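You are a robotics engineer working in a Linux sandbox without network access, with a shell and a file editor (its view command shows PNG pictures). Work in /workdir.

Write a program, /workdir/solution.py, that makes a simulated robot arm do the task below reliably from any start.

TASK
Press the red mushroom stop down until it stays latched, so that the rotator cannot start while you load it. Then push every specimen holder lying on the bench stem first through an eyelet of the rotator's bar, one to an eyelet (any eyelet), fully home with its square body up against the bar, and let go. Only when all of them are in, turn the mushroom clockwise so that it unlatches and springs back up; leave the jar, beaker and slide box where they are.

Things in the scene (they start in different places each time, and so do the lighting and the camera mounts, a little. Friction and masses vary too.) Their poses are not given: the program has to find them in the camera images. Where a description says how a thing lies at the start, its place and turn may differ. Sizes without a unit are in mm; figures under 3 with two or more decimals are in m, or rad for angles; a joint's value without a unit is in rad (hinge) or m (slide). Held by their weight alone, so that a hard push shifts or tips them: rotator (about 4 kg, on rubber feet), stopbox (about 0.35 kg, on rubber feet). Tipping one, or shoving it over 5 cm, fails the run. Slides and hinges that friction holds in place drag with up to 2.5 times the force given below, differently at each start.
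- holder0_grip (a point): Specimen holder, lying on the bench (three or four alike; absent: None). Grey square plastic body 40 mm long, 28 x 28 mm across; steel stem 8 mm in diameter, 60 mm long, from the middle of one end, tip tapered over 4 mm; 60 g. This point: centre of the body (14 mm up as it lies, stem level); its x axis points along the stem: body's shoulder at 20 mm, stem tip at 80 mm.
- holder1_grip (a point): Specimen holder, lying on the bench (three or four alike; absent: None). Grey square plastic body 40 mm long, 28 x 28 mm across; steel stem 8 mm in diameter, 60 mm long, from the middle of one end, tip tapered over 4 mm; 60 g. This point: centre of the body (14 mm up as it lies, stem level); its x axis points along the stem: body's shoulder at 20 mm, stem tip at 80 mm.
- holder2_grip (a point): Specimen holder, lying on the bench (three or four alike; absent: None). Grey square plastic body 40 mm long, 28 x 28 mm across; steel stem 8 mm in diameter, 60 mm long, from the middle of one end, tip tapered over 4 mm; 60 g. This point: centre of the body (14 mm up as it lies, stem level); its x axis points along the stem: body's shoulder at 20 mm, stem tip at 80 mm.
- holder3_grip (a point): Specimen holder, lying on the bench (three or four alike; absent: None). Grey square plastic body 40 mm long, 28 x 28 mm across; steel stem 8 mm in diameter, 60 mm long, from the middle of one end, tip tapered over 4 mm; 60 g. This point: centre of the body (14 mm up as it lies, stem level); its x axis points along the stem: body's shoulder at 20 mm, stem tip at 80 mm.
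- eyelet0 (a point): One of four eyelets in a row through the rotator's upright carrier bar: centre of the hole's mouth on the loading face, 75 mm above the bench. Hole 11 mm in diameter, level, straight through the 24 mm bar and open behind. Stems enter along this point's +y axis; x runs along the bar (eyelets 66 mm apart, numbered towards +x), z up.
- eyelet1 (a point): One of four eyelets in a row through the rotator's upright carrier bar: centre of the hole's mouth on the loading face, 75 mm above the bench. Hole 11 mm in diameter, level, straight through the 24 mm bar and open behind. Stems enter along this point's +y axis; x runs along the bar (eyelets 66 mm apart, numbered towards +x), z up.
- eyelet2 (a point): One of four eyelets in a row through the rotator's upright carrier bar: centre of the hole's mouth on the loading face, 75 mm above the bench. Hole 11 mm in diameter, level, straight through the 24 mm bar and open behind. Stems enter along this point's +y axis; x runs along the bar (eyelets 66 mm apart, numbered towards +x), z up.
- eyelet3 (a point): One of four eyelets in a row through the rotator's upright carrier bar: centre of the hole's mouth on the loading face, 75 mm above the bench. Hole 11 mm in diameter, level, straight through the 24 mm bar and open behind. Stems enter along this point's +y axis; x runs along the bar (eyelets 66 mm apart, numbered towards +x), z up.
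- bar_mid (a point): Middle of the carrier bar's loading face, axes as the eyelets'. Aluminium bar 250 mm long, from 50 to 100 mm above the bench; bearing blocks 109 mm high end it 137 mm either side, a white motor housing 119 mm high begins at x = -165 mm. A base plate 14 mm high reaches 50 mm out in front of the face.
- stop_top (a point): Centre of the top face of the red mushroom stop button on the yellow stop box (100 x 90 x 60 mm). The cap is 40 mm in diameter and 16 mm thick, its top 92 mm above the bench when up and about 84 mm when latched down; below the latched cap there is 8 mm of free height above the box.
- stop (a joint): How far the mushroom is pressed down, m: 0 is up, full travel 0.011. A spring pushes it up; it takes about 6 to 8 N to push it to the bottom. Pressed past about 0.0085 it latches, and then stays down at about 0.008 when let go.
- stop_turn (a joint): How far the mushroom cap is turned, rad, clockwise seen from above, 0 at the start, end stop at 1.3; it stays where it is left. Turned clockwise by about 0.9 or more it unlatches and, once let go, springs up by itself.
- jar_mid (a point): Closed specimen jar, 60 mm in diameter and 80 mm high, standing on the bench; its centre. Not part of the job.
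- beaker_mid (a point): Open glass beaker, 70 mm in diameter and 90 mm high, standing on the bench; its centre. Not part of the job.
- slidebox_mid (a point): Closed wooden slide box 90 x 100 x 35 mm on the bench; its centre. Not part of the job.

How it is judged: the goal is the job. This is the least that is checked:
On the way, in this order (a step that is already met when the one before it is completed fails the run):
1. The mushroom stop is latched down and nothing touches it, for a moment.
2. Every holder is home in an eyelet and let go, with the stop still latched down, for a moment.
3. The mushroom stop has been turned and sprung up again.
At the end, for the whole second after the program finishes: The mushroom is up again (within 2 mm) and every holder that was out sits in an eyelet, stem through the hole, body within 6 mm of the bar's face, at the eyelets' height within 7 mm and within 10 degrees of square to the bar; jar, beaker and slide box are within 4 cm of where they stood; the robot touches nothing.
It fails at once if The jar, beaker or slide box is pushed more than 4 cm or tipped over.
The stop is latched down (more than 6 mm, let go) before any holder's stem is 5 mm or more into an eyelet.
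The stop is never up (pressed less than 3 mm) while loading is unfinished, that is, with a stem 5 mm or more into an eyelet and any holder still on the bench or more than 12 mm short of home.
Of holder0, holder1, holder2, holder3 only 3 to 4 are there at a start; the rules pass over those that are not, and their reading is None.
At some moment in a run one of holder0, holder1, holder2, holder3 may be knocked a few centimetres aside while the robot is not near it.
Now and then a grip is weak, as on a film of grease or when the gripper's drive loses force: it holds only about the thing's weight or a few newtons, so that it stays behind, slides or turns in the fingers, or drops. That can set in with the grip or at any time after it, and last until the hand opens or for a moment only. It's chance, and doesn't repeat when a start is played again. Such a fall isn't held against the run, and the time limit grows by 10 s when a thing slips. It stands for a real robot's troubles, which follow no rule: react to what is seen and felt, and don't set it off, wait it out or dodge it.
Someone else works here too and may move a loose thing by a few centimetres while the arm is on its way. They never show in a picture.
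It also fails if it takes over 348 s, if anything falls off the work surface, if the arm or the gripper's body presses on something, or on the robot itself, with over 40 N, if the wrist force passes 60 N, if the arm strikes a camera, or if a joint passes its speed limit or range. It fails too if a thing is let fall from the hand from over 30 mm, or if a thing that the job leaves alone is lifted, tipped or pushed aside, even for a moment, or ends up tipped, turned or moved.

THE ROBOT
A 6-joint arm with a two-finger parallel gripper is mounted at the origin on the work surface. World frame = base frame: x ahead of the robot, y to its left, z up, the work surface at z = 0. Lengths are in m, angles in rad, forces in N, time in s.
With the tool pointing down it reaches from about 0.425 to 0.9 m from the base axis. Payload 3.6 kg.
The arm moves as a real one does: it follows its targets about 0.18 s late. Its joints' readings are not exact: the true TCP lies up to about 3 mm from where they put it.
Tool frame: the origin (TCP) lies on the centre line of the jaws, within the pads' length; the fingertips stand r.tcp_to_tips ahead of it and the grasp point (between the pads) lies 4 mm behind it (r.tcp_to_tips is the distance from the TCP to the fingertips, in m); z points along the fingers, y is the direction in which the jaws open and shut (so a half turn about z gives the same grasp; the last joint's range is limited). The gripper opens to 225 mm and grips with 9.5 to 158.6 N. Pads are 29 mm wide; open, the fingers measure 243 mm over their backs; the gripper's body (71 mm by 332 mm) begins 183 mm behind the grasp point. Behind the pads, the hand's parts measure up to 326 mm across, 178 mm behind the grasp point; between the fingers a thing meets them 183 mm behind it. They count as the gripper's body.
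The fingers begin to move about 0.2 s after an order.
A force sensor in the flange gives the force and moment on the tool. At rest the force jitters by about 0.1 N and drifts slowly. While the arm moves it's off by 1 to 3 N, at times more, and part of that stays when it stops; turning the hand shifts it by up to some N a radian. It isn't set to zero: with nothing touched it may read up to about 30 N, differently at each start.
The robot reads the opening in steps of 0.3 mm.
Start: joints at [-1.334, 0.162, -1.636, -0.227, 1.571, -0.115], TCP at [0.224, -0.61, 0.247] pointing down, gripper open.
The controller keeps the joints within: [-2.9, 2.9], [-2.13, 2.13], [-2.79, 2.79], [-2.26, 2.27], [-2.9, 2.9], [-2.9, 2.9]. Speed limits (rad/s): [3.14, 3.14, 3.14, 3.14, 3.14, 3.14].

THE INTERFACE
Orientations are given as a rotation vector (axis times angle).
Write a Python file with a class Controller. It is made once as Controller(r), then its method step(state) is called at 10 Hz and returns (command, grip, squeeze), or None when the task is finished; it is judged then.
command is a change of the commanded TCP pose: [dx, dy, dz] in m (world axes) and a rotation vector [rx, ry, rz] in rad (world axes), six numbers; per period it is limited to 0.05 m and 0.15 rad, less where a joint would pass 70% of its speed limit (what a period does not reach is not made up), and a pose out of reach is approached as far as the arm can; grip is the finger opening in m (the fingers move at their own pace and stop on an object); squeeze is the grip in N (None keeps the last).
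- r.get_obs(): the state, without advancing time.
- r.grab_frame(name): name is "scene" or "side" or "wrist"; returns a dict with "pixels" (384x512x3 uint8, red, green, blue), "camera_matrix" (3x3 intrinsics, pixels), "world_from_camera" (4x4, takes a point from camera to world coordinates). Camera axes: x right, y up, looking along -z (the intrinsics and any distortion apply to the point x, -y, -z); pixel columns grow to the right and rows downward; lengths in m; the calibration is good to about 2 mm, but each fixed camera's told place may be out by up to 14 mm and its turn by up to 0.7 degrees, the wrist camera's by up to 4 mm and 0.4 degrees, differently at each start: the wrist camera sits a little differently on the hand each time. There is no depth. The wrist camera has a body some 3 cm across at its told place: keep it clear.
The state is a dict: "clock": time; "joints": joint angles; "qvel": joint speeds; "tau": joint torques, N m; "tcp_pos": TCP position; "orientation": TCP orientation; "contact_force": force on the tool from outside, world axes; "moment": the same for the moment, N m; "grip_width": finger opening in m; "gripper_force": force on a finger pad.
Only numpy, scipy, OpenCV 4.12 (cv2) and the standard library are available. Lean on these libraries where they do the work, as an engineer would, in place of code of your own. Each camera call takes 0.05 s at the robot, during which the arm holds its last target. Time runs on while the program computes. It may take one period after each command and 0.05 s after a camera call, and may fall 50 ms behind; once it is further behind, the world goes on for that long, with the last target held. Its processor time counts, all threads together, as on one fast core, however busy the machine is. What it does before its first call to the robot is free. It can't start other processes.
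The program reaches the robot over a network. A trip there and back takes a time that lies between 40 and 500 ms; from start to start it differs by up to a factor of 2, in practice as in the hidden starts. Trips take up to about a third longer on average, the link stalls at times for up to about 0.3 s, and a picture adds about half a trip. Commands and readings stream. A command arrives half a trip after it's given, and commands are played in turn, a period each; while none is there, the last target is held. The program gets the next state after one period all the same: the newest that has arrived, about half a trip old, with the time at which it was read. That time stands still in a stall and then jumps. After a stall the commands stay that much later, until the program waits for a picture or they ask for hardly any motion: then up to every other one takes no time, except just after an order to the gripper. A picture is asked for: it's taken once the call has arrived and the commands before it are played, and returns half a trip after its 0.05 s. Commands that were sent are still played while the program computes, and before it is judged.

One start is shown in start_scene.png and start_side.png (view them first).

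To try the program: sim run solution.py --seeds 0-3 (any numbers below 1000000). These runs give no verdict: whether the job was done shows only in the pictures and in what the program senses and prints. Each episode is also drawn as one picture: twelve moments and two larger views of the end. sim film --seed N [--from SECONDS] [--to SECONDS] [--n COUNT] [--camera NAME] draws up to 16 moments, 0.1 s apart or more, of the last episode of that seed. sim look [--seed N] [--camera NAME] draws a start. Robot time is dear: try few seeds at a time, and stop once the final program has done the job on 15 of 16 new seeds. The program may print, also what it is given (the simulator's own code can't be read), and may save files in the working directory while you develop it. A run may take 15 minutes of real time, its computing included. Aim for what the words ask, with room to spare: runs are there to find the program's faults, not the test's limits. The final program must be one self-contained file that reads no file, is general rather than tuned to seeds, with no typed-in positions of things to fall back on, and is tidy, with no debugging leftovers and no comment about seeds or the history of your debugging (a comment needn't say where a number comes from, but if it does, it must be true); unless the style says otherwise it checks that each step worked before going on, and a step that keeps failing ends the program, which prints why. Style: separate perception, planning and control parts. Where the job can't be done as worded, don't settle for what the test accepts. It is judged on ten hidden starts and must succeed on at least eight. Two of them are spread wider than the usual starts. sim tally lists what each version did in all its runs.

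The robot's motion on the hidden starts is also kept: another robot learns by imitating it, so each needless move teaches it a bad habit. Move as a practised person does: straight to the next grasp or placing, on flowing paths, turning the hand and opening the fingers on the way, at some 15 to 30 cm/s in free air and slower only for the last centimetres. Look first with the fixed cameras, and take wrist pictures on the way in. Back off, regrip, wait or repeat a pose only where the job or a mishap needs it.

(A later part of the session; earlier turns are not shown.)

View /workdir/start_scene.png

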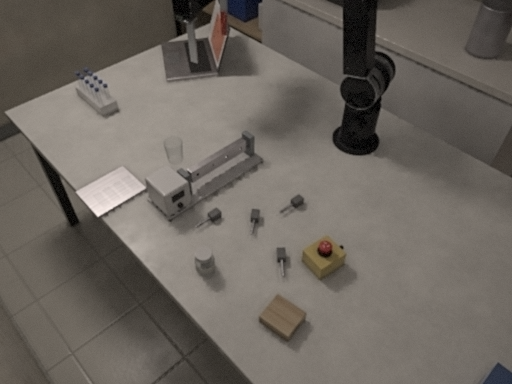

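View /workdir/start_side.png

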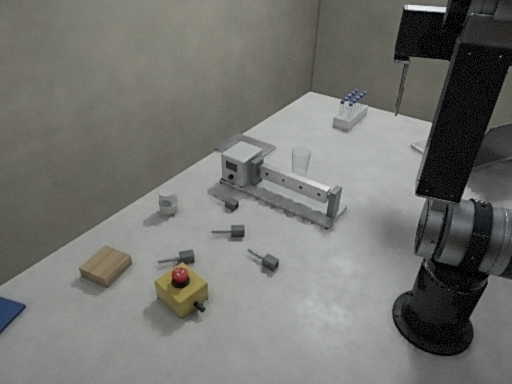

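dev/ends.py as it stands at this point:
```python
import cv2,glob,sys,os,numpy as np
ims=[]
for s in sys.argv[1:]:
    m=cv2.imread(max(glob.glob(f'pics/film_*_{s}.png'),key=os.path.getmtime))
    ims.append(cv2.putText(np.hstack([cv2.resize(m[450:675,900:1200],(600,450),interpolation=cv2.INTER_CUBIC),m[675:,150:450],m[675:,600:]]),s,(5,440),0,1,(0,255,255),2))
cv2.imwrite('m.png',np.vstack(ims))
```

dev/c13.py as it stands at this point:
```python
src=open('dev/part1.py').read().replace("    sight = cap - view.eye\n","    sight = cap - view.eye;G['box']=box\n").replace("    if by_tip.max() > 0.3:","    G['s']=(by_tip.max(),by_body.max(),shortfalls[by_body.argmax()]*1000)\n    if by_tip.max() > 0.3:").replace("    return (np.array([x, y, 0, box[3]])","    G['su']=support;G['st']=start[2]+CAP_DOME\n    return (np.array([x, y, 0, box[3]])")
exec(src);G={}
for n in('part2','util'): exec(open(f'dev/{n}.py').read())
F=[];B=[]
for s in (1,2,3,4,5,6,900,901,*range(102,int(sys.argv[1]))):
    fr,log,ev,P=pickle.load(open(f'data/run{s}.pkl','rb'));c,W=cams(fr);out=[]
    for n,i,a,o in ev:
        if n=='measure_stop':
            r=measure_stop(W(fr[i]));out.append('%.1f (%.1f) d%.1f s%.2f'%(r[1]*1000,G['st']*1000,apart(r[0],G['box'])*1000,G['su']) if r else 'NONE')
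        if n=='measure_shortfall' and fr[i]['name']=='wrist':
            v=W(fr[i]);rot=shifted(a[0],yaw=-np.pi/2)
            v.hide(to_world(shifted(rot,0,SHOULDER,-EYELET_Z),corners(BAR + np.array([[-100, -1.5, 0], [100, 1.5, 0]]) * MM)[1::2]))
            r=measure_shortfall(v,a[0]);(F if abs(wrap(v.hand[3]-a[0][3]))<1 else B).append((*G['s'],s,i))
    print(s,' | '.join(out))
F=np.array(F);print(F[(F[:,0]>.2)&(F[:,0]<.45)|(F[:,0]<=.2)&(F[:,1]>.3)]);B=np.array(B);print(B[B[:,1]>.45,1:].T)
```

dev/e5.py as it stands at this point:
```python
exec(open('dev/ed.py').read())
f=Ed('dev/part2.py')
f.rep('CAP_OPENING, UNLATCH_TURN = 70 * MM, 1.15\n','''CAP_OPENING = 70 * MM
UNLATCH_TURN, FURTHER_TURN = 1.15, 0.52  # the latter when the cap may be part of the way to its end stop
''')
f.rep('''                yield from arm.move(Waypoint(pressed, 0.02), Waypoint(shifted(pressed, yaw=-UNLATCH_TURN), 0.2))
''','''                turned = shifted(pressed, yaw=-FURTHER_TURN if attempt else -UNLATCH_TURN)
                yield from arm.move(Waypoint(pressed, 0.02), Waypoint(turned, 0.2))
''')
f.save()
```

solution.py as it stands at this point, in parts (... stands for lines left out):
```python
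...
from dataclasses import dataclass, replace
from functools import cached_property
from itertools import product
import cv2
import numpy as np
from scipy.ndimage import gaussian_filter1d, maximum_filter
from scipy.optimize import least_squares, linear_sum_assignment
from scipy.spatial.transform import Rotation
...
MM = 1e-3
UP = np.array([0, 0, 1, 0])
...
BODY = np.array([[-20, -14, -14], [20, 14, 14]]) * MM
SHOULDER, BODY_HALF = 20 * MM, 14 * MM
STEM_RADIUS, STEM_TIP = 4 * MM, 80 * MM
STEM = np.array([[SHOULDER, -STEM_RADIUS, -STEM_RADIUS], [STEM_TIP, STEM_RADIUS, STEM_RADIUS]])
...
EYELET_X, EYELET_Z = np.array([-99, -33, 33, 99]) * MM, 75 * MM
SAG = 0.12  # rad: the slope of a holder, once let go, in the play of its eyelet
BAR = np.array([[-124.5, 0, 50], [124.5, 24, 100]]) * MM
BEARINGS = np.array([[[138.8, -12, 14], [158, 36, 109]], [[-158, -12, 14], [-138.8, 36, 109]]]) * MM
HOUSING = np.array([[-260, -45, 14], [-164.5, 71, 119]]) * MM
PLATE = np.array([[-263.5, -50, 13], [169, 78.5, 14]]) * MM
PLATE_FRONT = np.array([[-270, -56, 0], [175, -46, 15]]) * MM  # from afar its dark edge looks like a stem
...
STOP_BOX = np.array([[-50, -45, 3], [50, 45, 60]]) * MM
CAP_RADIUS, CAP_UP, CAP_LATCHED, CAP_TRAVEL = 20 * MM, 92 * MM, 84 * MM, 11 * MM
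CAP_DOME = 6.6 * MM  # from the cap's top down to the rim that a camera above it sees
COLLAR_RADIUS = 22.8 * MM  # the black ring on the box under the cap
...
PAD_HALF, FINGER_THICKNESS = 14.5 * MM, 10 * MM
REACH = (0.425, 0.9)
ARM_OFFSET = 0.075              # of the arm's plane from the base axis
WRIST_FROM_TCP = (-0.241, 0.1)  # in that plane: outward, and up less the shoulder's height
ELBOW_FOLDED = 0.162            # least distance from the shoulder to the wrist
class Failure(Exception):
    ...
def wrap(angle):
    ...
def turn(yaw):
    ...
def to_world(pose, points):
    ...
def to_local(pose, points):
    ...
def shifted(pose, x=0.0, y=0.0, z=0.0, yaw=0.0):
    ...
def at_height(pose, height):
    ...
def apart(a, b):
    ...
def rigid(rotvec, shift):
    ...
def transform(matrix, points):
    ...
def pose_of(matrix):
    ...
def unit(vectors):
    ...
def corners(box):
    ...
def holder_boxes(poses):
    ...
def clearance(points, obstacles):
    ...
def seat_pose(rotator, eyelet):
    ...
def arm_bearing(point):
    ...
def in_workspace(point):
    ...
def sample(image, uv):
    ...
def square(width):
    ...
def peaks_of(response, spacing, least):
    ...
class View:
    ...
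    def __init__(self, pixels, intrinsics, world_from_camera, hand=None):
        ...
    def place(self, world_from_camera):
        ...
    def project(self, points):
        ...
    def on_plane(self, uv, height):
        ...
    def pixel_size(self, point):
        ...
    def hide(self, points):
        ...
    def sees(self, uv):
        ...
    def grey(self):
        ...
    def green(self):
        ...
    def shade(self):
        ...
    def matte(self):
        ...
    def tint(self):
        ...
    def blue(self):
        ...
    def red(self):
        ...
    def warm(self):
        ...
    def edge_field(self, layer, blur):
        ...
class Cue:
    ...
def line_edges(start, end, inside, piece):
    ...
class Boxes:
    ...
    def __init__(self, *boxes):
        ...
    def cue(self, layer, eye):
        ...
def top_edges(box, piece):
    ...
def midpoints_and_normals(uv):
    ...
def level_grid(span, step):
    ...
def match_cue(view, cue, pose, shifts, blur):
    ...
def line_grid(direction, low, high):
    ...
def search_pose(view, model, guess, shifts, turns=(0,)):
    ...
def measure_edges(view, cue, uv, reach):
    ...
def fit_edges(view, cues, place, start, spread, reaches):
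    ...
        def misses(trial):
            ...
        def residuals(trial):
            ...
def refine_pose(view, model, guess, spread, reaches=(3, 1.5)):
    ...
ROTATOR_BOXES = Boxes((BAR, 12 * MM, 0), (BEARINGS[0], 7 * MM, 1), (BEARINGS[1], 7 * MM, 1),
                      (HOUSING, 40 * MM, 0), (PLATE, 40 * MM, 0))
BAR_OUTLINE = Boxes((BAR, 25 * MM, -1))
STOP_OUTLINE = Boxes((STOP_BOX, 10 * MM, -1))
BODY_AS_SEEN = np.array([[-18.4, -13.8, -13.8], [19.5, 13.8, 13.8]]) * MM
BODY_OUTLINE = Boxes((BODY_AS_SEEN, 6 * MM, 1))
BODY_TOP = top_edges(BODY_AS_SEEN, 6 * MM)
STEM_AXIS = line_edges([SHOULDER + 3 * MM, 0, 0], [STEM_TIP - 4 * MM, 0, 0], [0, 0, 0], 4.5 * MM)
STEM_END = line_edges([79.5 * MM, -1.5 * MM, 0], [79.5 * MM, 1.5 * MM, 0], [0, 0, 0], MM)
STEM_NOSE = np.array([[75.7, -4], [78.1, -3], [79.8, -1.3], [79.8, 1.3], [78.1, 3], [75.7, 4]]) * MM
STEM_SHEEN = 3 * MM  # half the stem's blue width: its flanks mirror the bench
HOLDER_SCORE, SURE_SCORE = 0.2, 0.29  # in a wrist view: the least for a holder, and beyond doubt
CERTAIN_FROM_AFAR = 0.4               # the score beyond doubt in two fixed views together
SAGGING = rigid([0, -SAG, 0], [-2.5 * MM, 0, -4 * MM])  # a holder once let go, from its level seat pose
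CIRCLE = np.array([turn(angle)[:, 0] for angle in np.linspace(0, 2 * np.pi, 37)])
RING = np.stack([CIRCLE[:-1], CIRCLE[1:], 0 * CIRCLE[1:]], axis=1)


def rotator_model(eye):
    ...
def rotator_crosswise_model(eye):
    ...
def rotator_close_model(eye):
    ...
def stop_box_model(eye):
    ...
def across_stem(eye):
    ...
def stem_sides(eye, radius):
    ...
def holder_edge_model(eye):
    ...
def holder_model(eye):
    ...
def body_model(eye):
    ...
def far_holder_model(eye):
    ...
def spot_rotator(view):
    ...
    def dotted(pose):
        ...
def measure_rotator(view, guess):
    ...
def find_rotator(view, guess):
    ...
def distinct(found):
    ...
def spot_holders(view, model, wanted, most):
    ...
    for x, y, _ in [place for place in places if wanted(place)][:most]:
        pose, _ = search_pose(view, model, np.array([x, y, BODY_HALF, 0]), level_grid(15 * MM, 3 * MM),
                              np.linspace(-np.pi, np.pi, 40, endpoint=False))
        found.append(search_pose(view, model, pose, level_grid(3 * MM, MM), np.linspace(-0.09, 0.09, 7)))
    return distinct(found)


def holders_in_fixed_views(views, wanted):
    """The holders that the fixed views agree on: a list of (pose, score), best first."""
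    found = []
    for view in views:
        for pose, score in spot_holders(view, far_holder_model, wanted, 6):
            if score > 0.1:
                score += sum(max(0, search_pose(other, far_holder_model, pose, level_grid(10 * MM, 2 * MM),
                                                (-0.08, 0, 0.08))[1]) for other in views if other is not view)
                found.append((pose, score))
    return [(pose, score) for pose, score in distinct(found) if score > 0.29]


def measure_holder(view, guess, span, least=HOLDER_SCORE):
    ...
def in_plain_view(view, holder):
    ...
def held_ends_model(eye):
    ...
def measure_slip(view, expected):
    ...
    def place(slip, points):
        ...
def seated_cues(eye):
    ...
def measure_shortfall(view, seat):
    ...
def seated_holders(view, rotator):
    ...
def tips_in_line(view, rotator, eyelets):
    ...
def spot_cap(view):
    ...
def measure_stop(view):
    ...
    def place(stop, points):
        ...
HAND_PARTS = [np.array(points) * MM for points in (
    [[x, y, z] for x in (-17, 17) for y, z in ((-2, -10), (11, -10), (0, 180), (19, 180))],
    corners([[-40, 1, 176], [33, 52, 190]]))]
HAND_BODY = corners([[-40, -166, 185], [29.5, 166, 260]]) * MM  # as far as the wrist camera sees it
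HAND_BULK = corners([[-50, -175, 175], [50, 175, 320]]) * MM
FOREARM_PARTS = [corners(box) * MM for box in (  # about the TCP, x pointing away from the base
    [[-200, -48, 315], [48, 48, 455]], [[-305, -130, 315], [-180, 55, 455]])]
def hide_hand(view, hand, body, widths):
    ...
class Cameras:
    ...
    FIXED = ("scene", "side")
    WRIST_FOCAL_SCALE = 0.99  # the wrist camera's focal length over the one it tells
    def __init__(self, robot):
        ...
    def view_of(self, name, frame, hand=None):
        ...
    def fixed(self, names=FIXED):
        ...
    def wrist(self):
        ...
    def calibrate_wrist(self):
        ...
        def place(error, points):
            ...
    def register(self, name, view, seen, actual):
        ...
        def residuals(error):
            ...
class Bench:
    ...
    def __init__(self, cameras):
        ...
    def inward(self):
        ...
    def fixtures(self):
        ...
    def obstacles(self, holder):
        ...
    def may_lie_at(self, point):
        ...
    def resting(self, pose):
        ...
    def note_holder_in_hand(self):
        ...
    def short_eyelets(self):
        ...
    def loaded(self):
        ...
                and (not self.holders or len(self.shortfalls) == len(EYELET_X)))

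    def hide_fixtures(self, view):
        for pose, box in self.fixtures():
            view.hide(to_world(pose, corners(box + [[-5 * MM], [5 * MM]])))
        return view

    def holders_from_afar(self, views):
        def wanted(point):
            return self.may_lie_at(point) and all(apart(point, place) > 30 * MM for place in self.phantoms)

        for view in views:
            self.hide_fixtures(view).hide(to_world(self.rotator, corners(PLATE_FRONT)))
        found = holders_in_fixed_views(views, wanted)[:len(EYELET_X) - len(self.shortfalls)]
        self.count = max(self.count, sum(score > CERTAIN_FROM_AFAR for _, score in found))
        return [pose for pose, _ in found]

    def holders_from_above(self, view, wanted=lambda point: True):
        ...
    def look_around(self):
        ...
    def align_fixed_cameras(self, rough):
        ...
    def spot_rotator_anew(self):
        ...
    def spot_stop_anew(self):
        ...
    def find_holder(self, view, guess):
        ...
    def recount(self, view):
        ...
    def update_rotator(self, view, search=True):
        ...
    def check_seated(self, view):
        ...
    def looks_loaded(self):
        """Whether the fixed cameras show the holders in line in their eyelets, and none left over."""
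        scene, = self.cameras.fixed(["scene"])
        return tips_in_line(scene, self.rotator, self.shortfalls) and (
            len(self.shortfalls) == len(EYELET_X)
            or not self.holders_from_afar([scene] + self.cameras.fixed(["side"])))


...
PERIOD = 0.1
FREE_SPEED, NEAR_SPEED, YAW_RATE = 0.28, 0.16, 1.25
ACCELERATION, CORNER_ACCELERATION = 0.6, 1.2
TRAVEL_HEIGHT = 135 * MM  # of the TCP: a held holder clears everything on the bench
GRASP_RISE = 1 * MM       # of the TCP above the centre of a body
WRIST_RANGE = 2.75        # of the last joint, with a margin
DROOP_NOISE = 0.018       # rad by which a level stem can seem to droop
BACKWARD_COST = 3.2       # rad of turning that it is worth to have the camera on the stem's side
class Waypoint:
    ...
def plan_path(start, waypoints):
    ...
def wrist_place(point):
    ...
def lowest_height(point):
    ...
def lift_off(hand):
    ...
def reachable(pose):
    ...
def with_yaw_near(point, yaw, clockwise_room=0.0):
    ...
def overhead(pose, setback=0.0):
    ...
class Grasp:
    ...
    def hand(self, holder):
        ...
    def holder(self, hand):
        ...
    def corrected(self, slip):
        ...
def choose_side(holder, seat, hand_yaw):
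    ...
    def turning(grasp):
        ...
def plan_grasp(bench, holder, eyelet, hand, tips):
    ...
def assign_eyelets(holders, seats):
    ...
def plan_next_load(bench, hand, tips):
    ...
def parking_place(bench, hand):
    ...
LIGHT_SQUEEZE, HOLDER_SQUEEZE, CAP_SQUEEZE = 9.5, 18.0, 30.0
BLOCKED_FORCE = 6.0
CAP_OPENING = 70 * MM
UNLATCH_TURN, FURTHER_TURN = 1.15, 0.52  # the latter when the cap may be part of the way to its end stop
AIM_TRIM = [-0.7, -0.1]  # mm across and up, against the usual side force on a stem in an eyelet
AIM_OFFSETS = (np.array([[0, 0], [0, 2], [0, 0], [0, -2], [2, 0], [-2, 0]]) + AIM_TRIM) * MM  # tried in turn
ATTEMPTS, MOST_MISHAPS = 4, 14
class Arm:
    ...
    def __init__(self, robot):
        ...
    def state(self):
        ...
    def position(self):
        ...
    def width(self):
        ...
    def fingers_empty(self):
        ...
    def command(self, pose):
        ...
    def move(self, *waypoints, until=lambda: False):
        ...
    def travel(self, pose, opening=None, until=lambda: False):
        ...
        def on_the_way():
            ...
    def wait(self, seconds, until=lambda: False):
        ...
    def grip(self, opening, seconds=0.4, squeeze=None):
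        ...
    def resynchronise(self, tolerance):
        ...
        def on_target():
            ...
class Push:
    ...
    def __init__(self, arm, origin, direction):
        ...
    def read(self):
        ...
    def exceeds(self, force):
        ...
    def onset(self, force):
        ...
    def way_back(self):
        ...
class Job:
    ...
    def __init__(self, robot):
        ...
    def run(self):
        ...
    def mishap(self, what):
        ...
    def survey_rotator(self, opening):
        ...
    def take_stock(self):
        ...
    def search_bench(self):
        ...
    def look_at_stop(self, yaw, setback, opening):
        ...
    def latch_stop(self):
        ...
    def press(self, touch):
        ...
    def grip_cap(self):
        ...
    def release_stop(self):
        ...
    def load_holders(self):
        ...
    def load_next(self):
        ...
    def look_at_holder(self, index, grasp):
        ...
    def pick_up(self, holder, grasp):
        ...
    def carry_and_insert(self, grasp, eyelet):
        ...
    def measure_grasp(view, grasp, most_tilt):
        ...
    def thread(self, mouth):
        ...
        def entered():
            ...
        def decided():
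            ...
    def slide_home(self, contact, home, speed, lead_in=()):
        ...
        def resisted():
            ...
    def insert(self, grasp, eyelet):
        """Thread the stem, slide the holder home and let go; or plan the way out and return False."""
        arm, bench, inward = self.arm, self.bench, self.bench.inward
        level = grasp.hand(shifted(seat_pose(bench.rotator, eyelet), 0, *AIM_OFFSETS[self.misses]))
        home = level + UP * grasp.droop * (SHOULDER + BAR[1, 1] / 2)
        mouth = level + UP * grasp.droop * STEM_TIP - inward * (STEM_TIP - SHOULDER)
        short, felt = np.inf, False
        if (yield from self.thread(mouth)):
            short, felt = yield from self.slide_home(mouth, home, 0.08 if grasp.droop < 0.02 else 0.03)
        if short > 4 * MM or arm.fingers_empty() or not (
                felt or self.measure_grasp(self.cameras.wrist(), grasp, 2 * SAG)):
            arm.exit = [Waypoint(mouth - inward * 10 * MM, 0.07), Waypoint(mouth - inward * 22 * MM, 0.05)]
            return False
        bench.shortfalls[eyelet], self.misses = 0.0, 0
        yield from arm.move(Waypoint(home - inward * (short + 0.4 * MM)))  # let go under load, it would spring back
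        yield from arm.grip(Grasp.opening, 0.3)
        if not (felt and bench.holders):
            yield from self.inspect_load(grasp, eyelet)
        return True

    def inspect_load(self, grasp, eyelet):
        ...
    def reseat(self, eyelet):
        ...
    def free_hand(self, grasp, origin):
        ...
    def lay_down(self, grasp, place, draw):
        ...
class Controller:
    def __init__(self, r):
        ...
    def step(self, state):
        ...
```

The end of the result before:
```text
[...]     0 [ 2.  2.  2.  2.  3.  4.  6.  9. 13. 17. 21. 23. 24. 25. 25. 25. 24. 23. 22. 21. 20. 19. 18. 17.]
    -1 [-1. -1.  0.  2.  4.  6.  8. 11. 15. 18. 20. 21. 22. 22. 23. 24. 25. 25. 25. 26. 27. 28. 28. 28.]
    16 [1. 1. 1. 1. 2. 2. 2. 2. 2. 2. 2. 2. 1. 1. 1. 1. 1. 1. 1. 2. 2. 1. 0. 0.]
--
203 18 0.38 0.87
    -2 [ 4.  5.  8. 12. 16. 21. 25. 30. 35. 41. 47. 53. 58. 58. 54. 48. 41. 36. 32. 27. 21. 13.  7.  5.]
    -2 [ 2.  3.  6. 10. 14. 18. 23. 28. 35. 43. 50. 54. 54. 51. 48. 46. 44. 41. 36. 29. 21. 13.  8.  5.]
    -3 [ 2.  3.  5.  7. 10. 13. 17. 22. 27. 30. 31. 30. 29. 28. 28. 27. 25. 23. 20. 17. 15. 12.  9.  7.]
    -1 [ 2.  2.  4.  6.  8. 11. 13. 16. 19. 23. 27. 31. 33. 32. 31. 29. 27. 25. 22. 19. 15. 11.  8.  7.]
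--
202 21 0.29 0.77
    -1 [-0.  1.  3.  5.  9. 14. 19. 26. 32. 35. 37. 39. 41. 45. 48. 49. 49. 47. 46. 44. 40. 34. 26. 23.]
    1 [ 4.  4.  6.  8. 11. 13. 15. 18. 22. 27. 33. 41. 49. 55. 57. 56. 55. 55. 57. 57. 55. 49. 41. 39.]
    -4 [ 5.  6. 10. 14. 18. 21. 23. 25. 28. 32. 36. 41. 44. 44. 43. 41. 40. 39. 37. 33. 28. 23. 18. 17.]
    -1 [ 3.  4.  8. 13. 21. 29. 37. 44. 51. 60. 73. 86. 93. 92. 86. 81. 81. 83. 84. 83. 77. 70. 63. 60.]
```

```bash
cd /workdir && python3 - <<'E'
exec(open('dev/ed.py').read())
e=Ed('dev/part1.py');f=Ed('dev/part2.py')
f.rep('if short > 4 * MM or arm','if short > 7 * MM or arm')
f.rep('if not (felt and bench.holders):','if not felt or short > 3.5 * MM or not bench.holders:')
e.rep('def holders_in_fixed_views(views, wanted):','def holders_in_fixed_views(views, wanted, least):')
e.rep('distinct(found) if score > 0.29]','distinct(found) if score > least]')
e.rep('def holders_from_afar(self, views):','def holders_from_afar(self, views, least=FAR_POSSIBLE):')
e.rep('holders_in_fixed_views(views, wanted)[','holders_in_fixed_views(views, wanted, least)[')
e.rep('self.cameras.fixed(["side"])))','self.cameras.fixed(["side"]), FAR_LIKELY))')
e.span('CERTAIN_FROM_AFAR = ','SAGGING = ','FAR_POSSIBLE, FAR_LIKELY, FAR_SURE = 0.29, 0.33, 0.4  # scores for a holder in both fixed views together\n')
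e.rep('CERTAIN_FROM_AFAR','FAR_SURE')
e.save();f.save()
E
cat dev/part1.py dev/part2.py > solution.py; md5sum solution.py; sim run solution.py --seeds 500-503 | grep -v "printed:\|drawn" && python3 dev/ends.py 500 501 502 503
```

View /workdir/m.png

```text
b052ebe4e9090173e5ab3b886234f22e  solution.py
seed 500: ran (53.7 s, 0.65 s of it while the program computed)
  peaks (forces smoothed over 0.04 s; joint_speed as a share of its limit): {'wrist_N': 14.15, 'joint_speed': 0.33}; upsets: ['stopbox was moved 22 mm at 6.6 s']
    Done: 3 holders are loaded and the stop is up.
seed 501: ran (58.99 s, 1.25 s of it while the program computed)
  peaks (forces smoothed over 0.04 s; joint_speed as a share of its limit): {'wrist_N': 13.72, 'joint_speed': 0.36}; upsets: ['holder3 knocked at 23.3 s']
    32.1 s: a holder is not fully home
    Done: 3 holders are loaded and the stop is up.
seed 502: ran (76.73 s, 1.34 s of it while the program computed)
  peaks (forces smoothed over 0.04 s; joint_speed as a share of its limit): {'wrist_N': 17.23, 'joint_speed': 0.37}; upsets: ['stopbox was moved 20 mm at 7.1 s', 'holder0 knocked at 43.8 s']
    16.7 s: the holder slipped out of the fingers
    51.8 s: a holder is not fully home
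    62.9 s: the rotator does not look fully loaded
    Done: 3 holders are loaded and the stop is up.
seed 503: ran (95.13 s, 1.89 s of it while the program computed)
  peaks (forces smoothed over 0.04 s; joint_speed as a share of its limit): {'wrist_N': 16.53, 'joint_speed': 0.52}; upsets: ['holder3 knocked at 43.8 s']
    18.3 s: the stem did not go in
    19.9 s: the holder has shifted in the fingers
    30.8 s: the holder slipped out of the fingers
    57.7 s: a holder has been moved
    Done: 4 holders are loaded and the stop is up.
4 run
```

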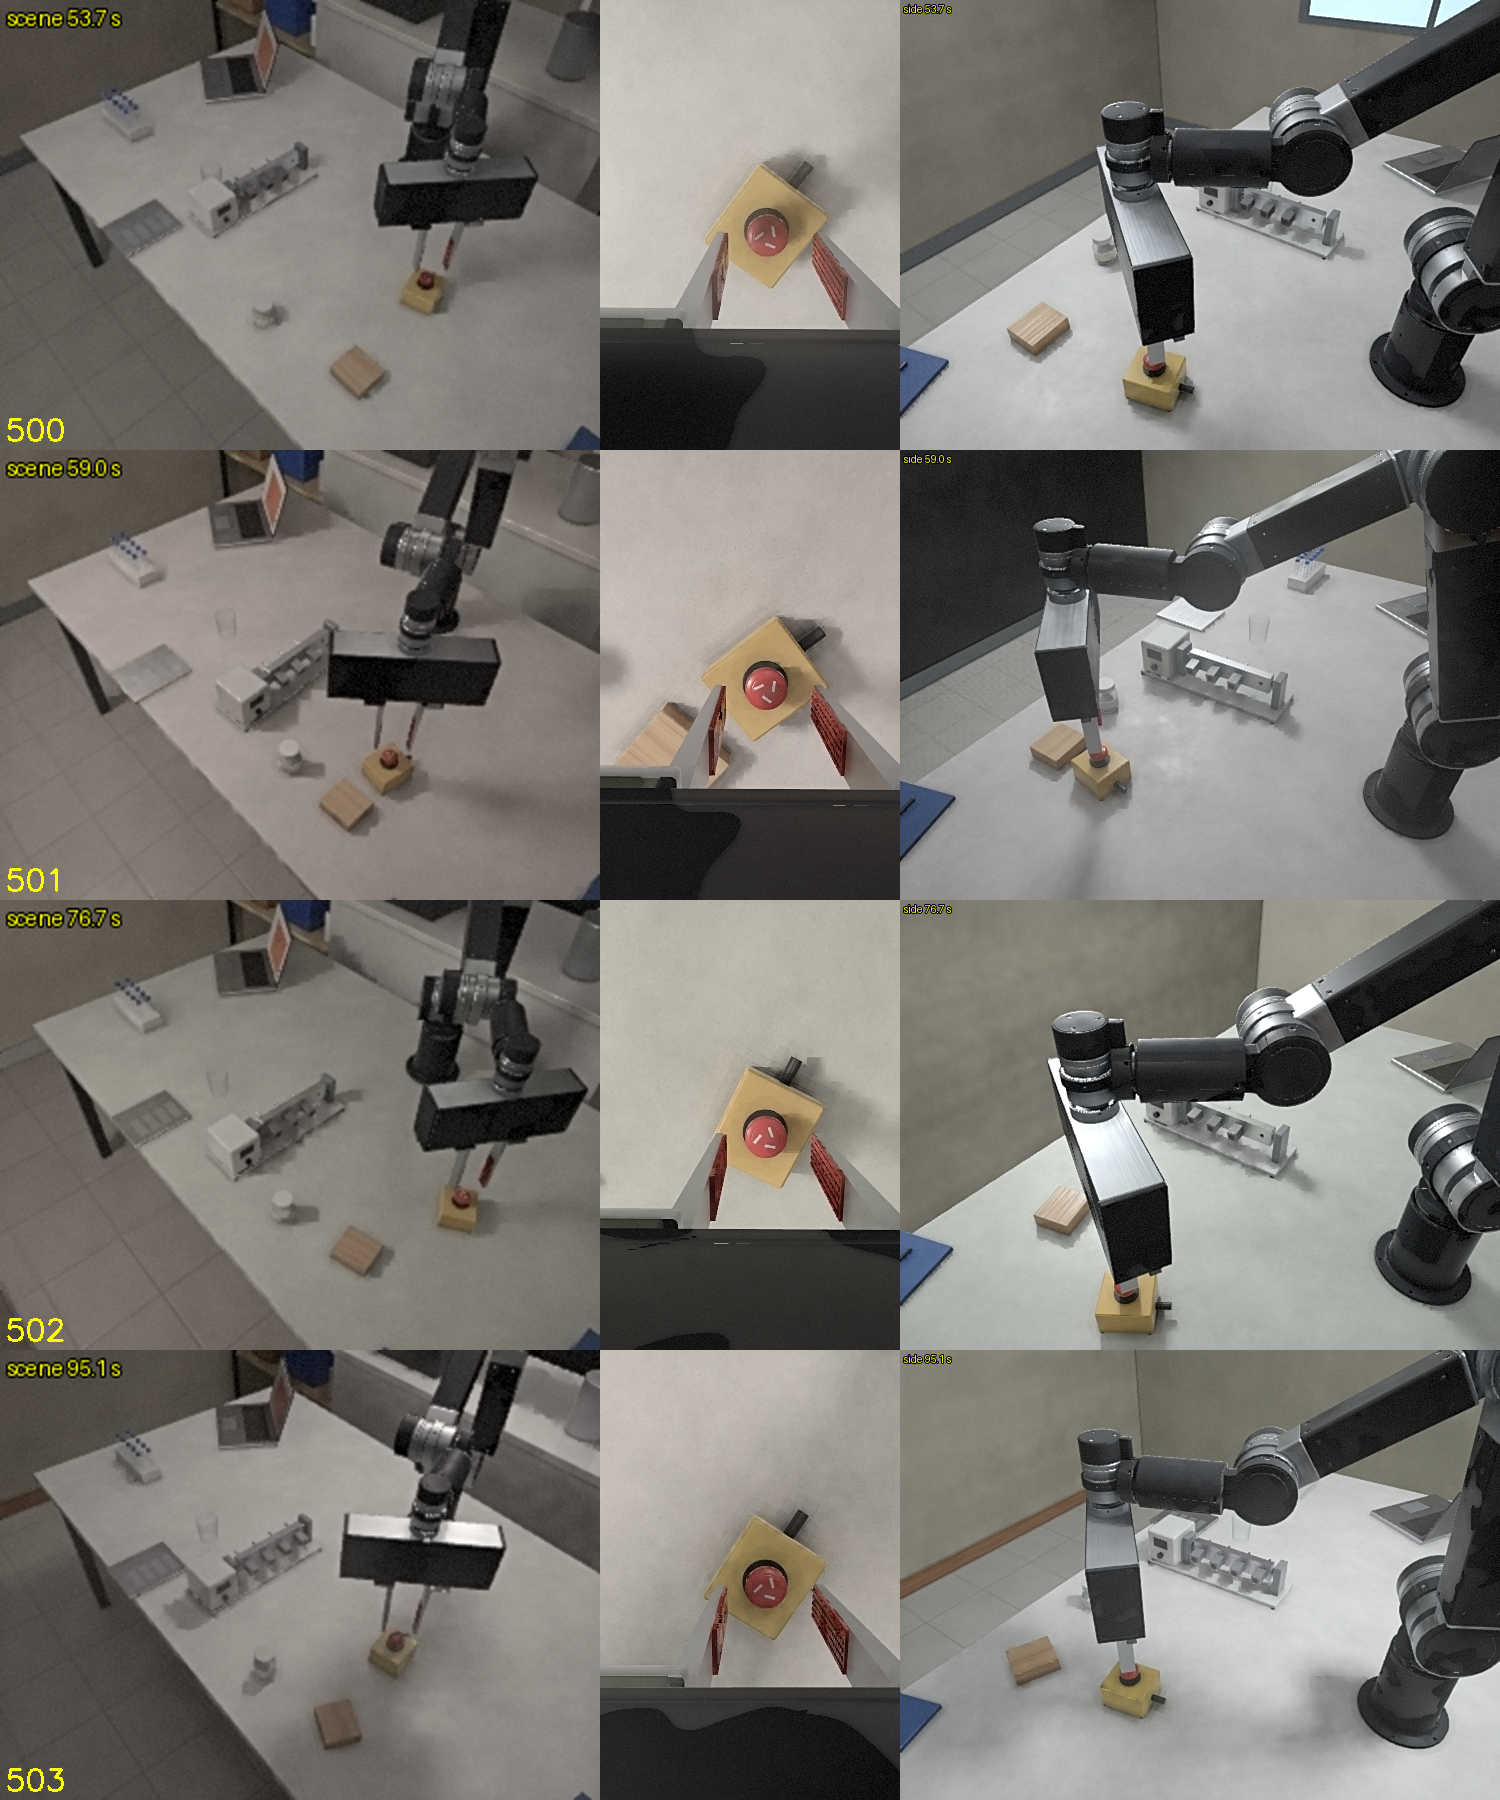

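```bash
cd /workdir && sim run solution.py --seeds 504-507 | grep -v "printed:\|drawn" && python3 dev/ends.py 504 505 506 507; sim tally | tail -2
```

View /workdir/m.png

```text
seed 504: ran (66.58 s, 1.84 s of it while the program computed)
  peaks (forces smoothed over 0.04 s; joint_speed as a share of its limit): {'wrist_N': 12.67, 'joint_speed': 0.34}; upsets: ['holder1 knocked at 43.5 s']
    46.4 s: the rotator does not look fully loaded
    50.8 s: a holder is not fully home
    Done: 3 holders are loaded and the stop is up.
seed 505: ran (66.33 s, 0.64 s of it while the program computed)
  peaks (forces smoothed over 0.04 s; joint_speed as a share of its limit): {'wrist_N': 12.84, 'joint_speed': 0.54}; upsets: ['holder3 knocked at 21.2 s']
    Done: 4 holders are loaded and the stop is up.
seed 506: ran (73.6 s, 1.25 s of it while the program computed)
  peaks (forces smoothed over 0.04 s; joint_speed as a share of its limit): {'wrist_N': 20.28, 'joint_speed': 0.31}; upsets: ['stopbox was moved 34 mm at 6.3 s', 'holder3 knocked at 32.1 s']
    17.6 s: the holder has shifted in the fingers
    38.7 s: the stem did not go in
    45.3 s: a holder is not fully home
    Done: 3 holders are loaded and the stop is up.
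seed 507: ran (68.44 s, 0.78 s of it while the program computed)
  peaks (forces smoothed over 0.04 s; joint_speed as a share of its limit): {'wrist_N': 12.94, 'joint_speed': 0.52}; upsets: ['holder2 knocked at 37.1 s']
    Done: 4 holders are loaded and the stop is up.
4 run
version 22, dev/try.py: 1 runs, on seeds 407; peak wrist force 14 N, highest fall 1 mm, largest shift of a thing to be left alone 0 mm
version 23, solution.py as it stands: 8 runs, on seeds 500-507; peak wrist force 20 N, highest fall 2 mm, largest shift of a thing to be left alone 0 mm
```

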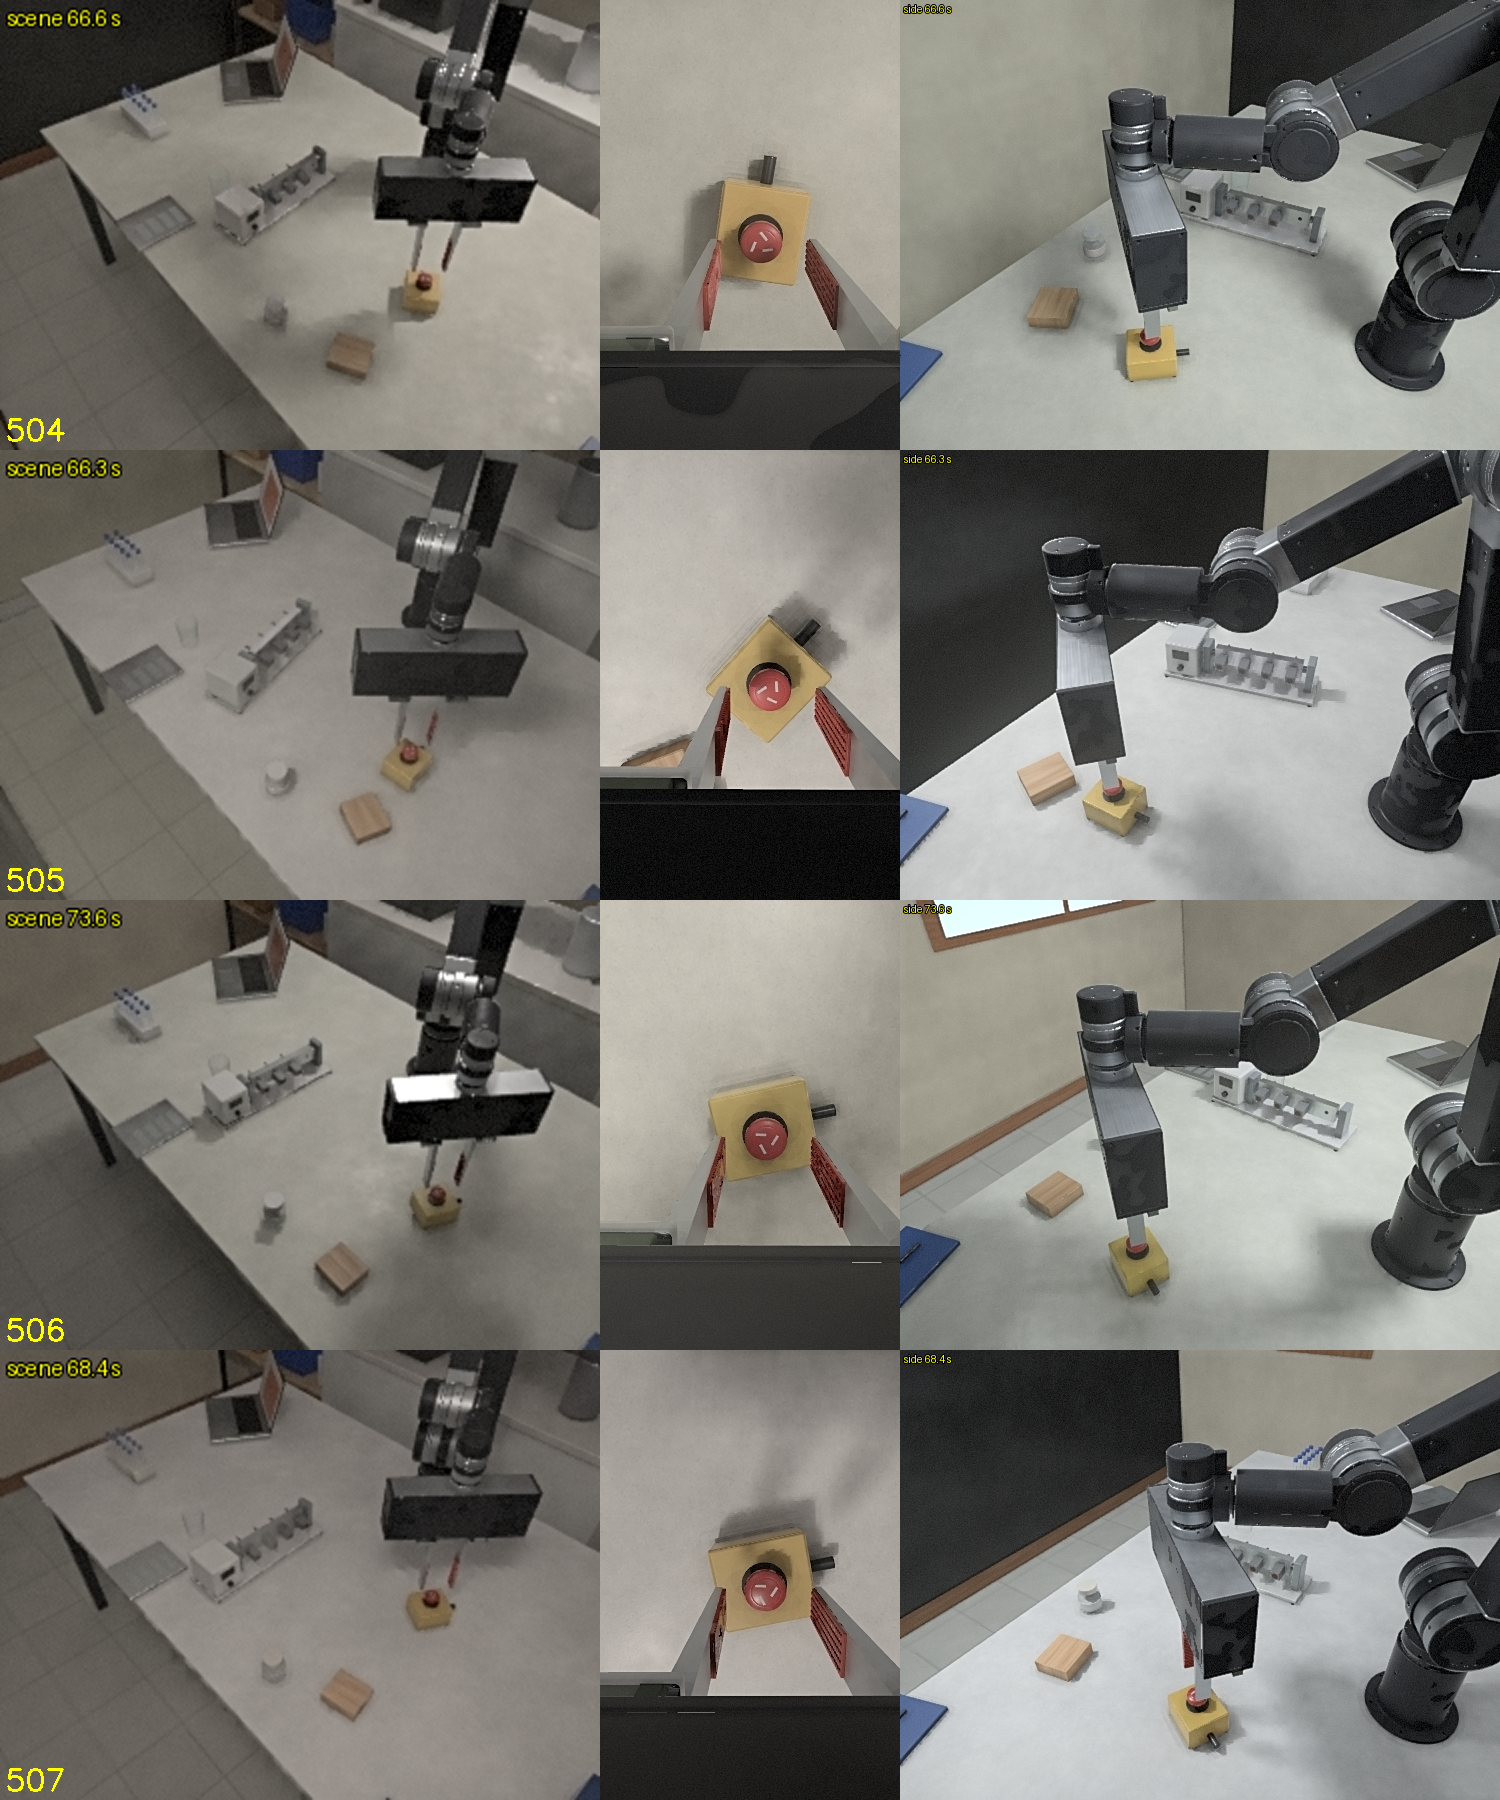

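```bash
cd /workdir && sim run solution.py --seeds 508-511 | grep -v "printed:\|drawn" && python3 dev/ends.py 508 509 510 511
```

View /workdir/m.png

```text
seed 508: ran (74.23 s, 1.29 s of it while the program computed)
  peaks (forces smoothed over 0.04 s; joint_speed as a share of its limit): {'wrist_N': 22.96, 'joint_speed': 0.53}; upsets: ['stopbox was moved 34 mm at 6.3 s']
    44.4 s: a holder is unaccounted for
    55.5 s: the stem did not go in
    63.6 s: a holder is unaccounted for
    Done: 4 holders are loaded and the stop is up.
seed 509: ran (84.08 s, 1.27 s of it while the program computed)
  peaks (forces smoothed over 0.04 s; joint_speed as a share of its limit): {'wrist_N': 15.94, 'joint_speed': 0.54}; upsets: ['holder1 knocked at 15.6 s']
    19.6 s: the stem did not go in
    Done: 4 holders are loaded and the stop is up.
seed 510: ran (80.28 s, 0.91 s of it while the program computed)
  peaks (forces smoothed over 0.04 s; joint_speed as a share of its limit): {'wrist_N': 16.27, 'joint_speed': 0.37}; upsets: ['holder3 knocked at 34.4 s']
    48.2 s: a holder has been moved
    67.0 s: the rotator does not look fully loaded
    Done: 4 holders are loaded and the stop is up.
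seed 511: ran (64.54 s, 0.99 s of it while the program computed)
  peaks (forces smoothed over 0.04 s; joint_speed as a share of its limit): {'wrist_N': 15.69, 'joint_speed': 0.32}
    Done: 4 holders are loaded and the stop is up.
4 run
```

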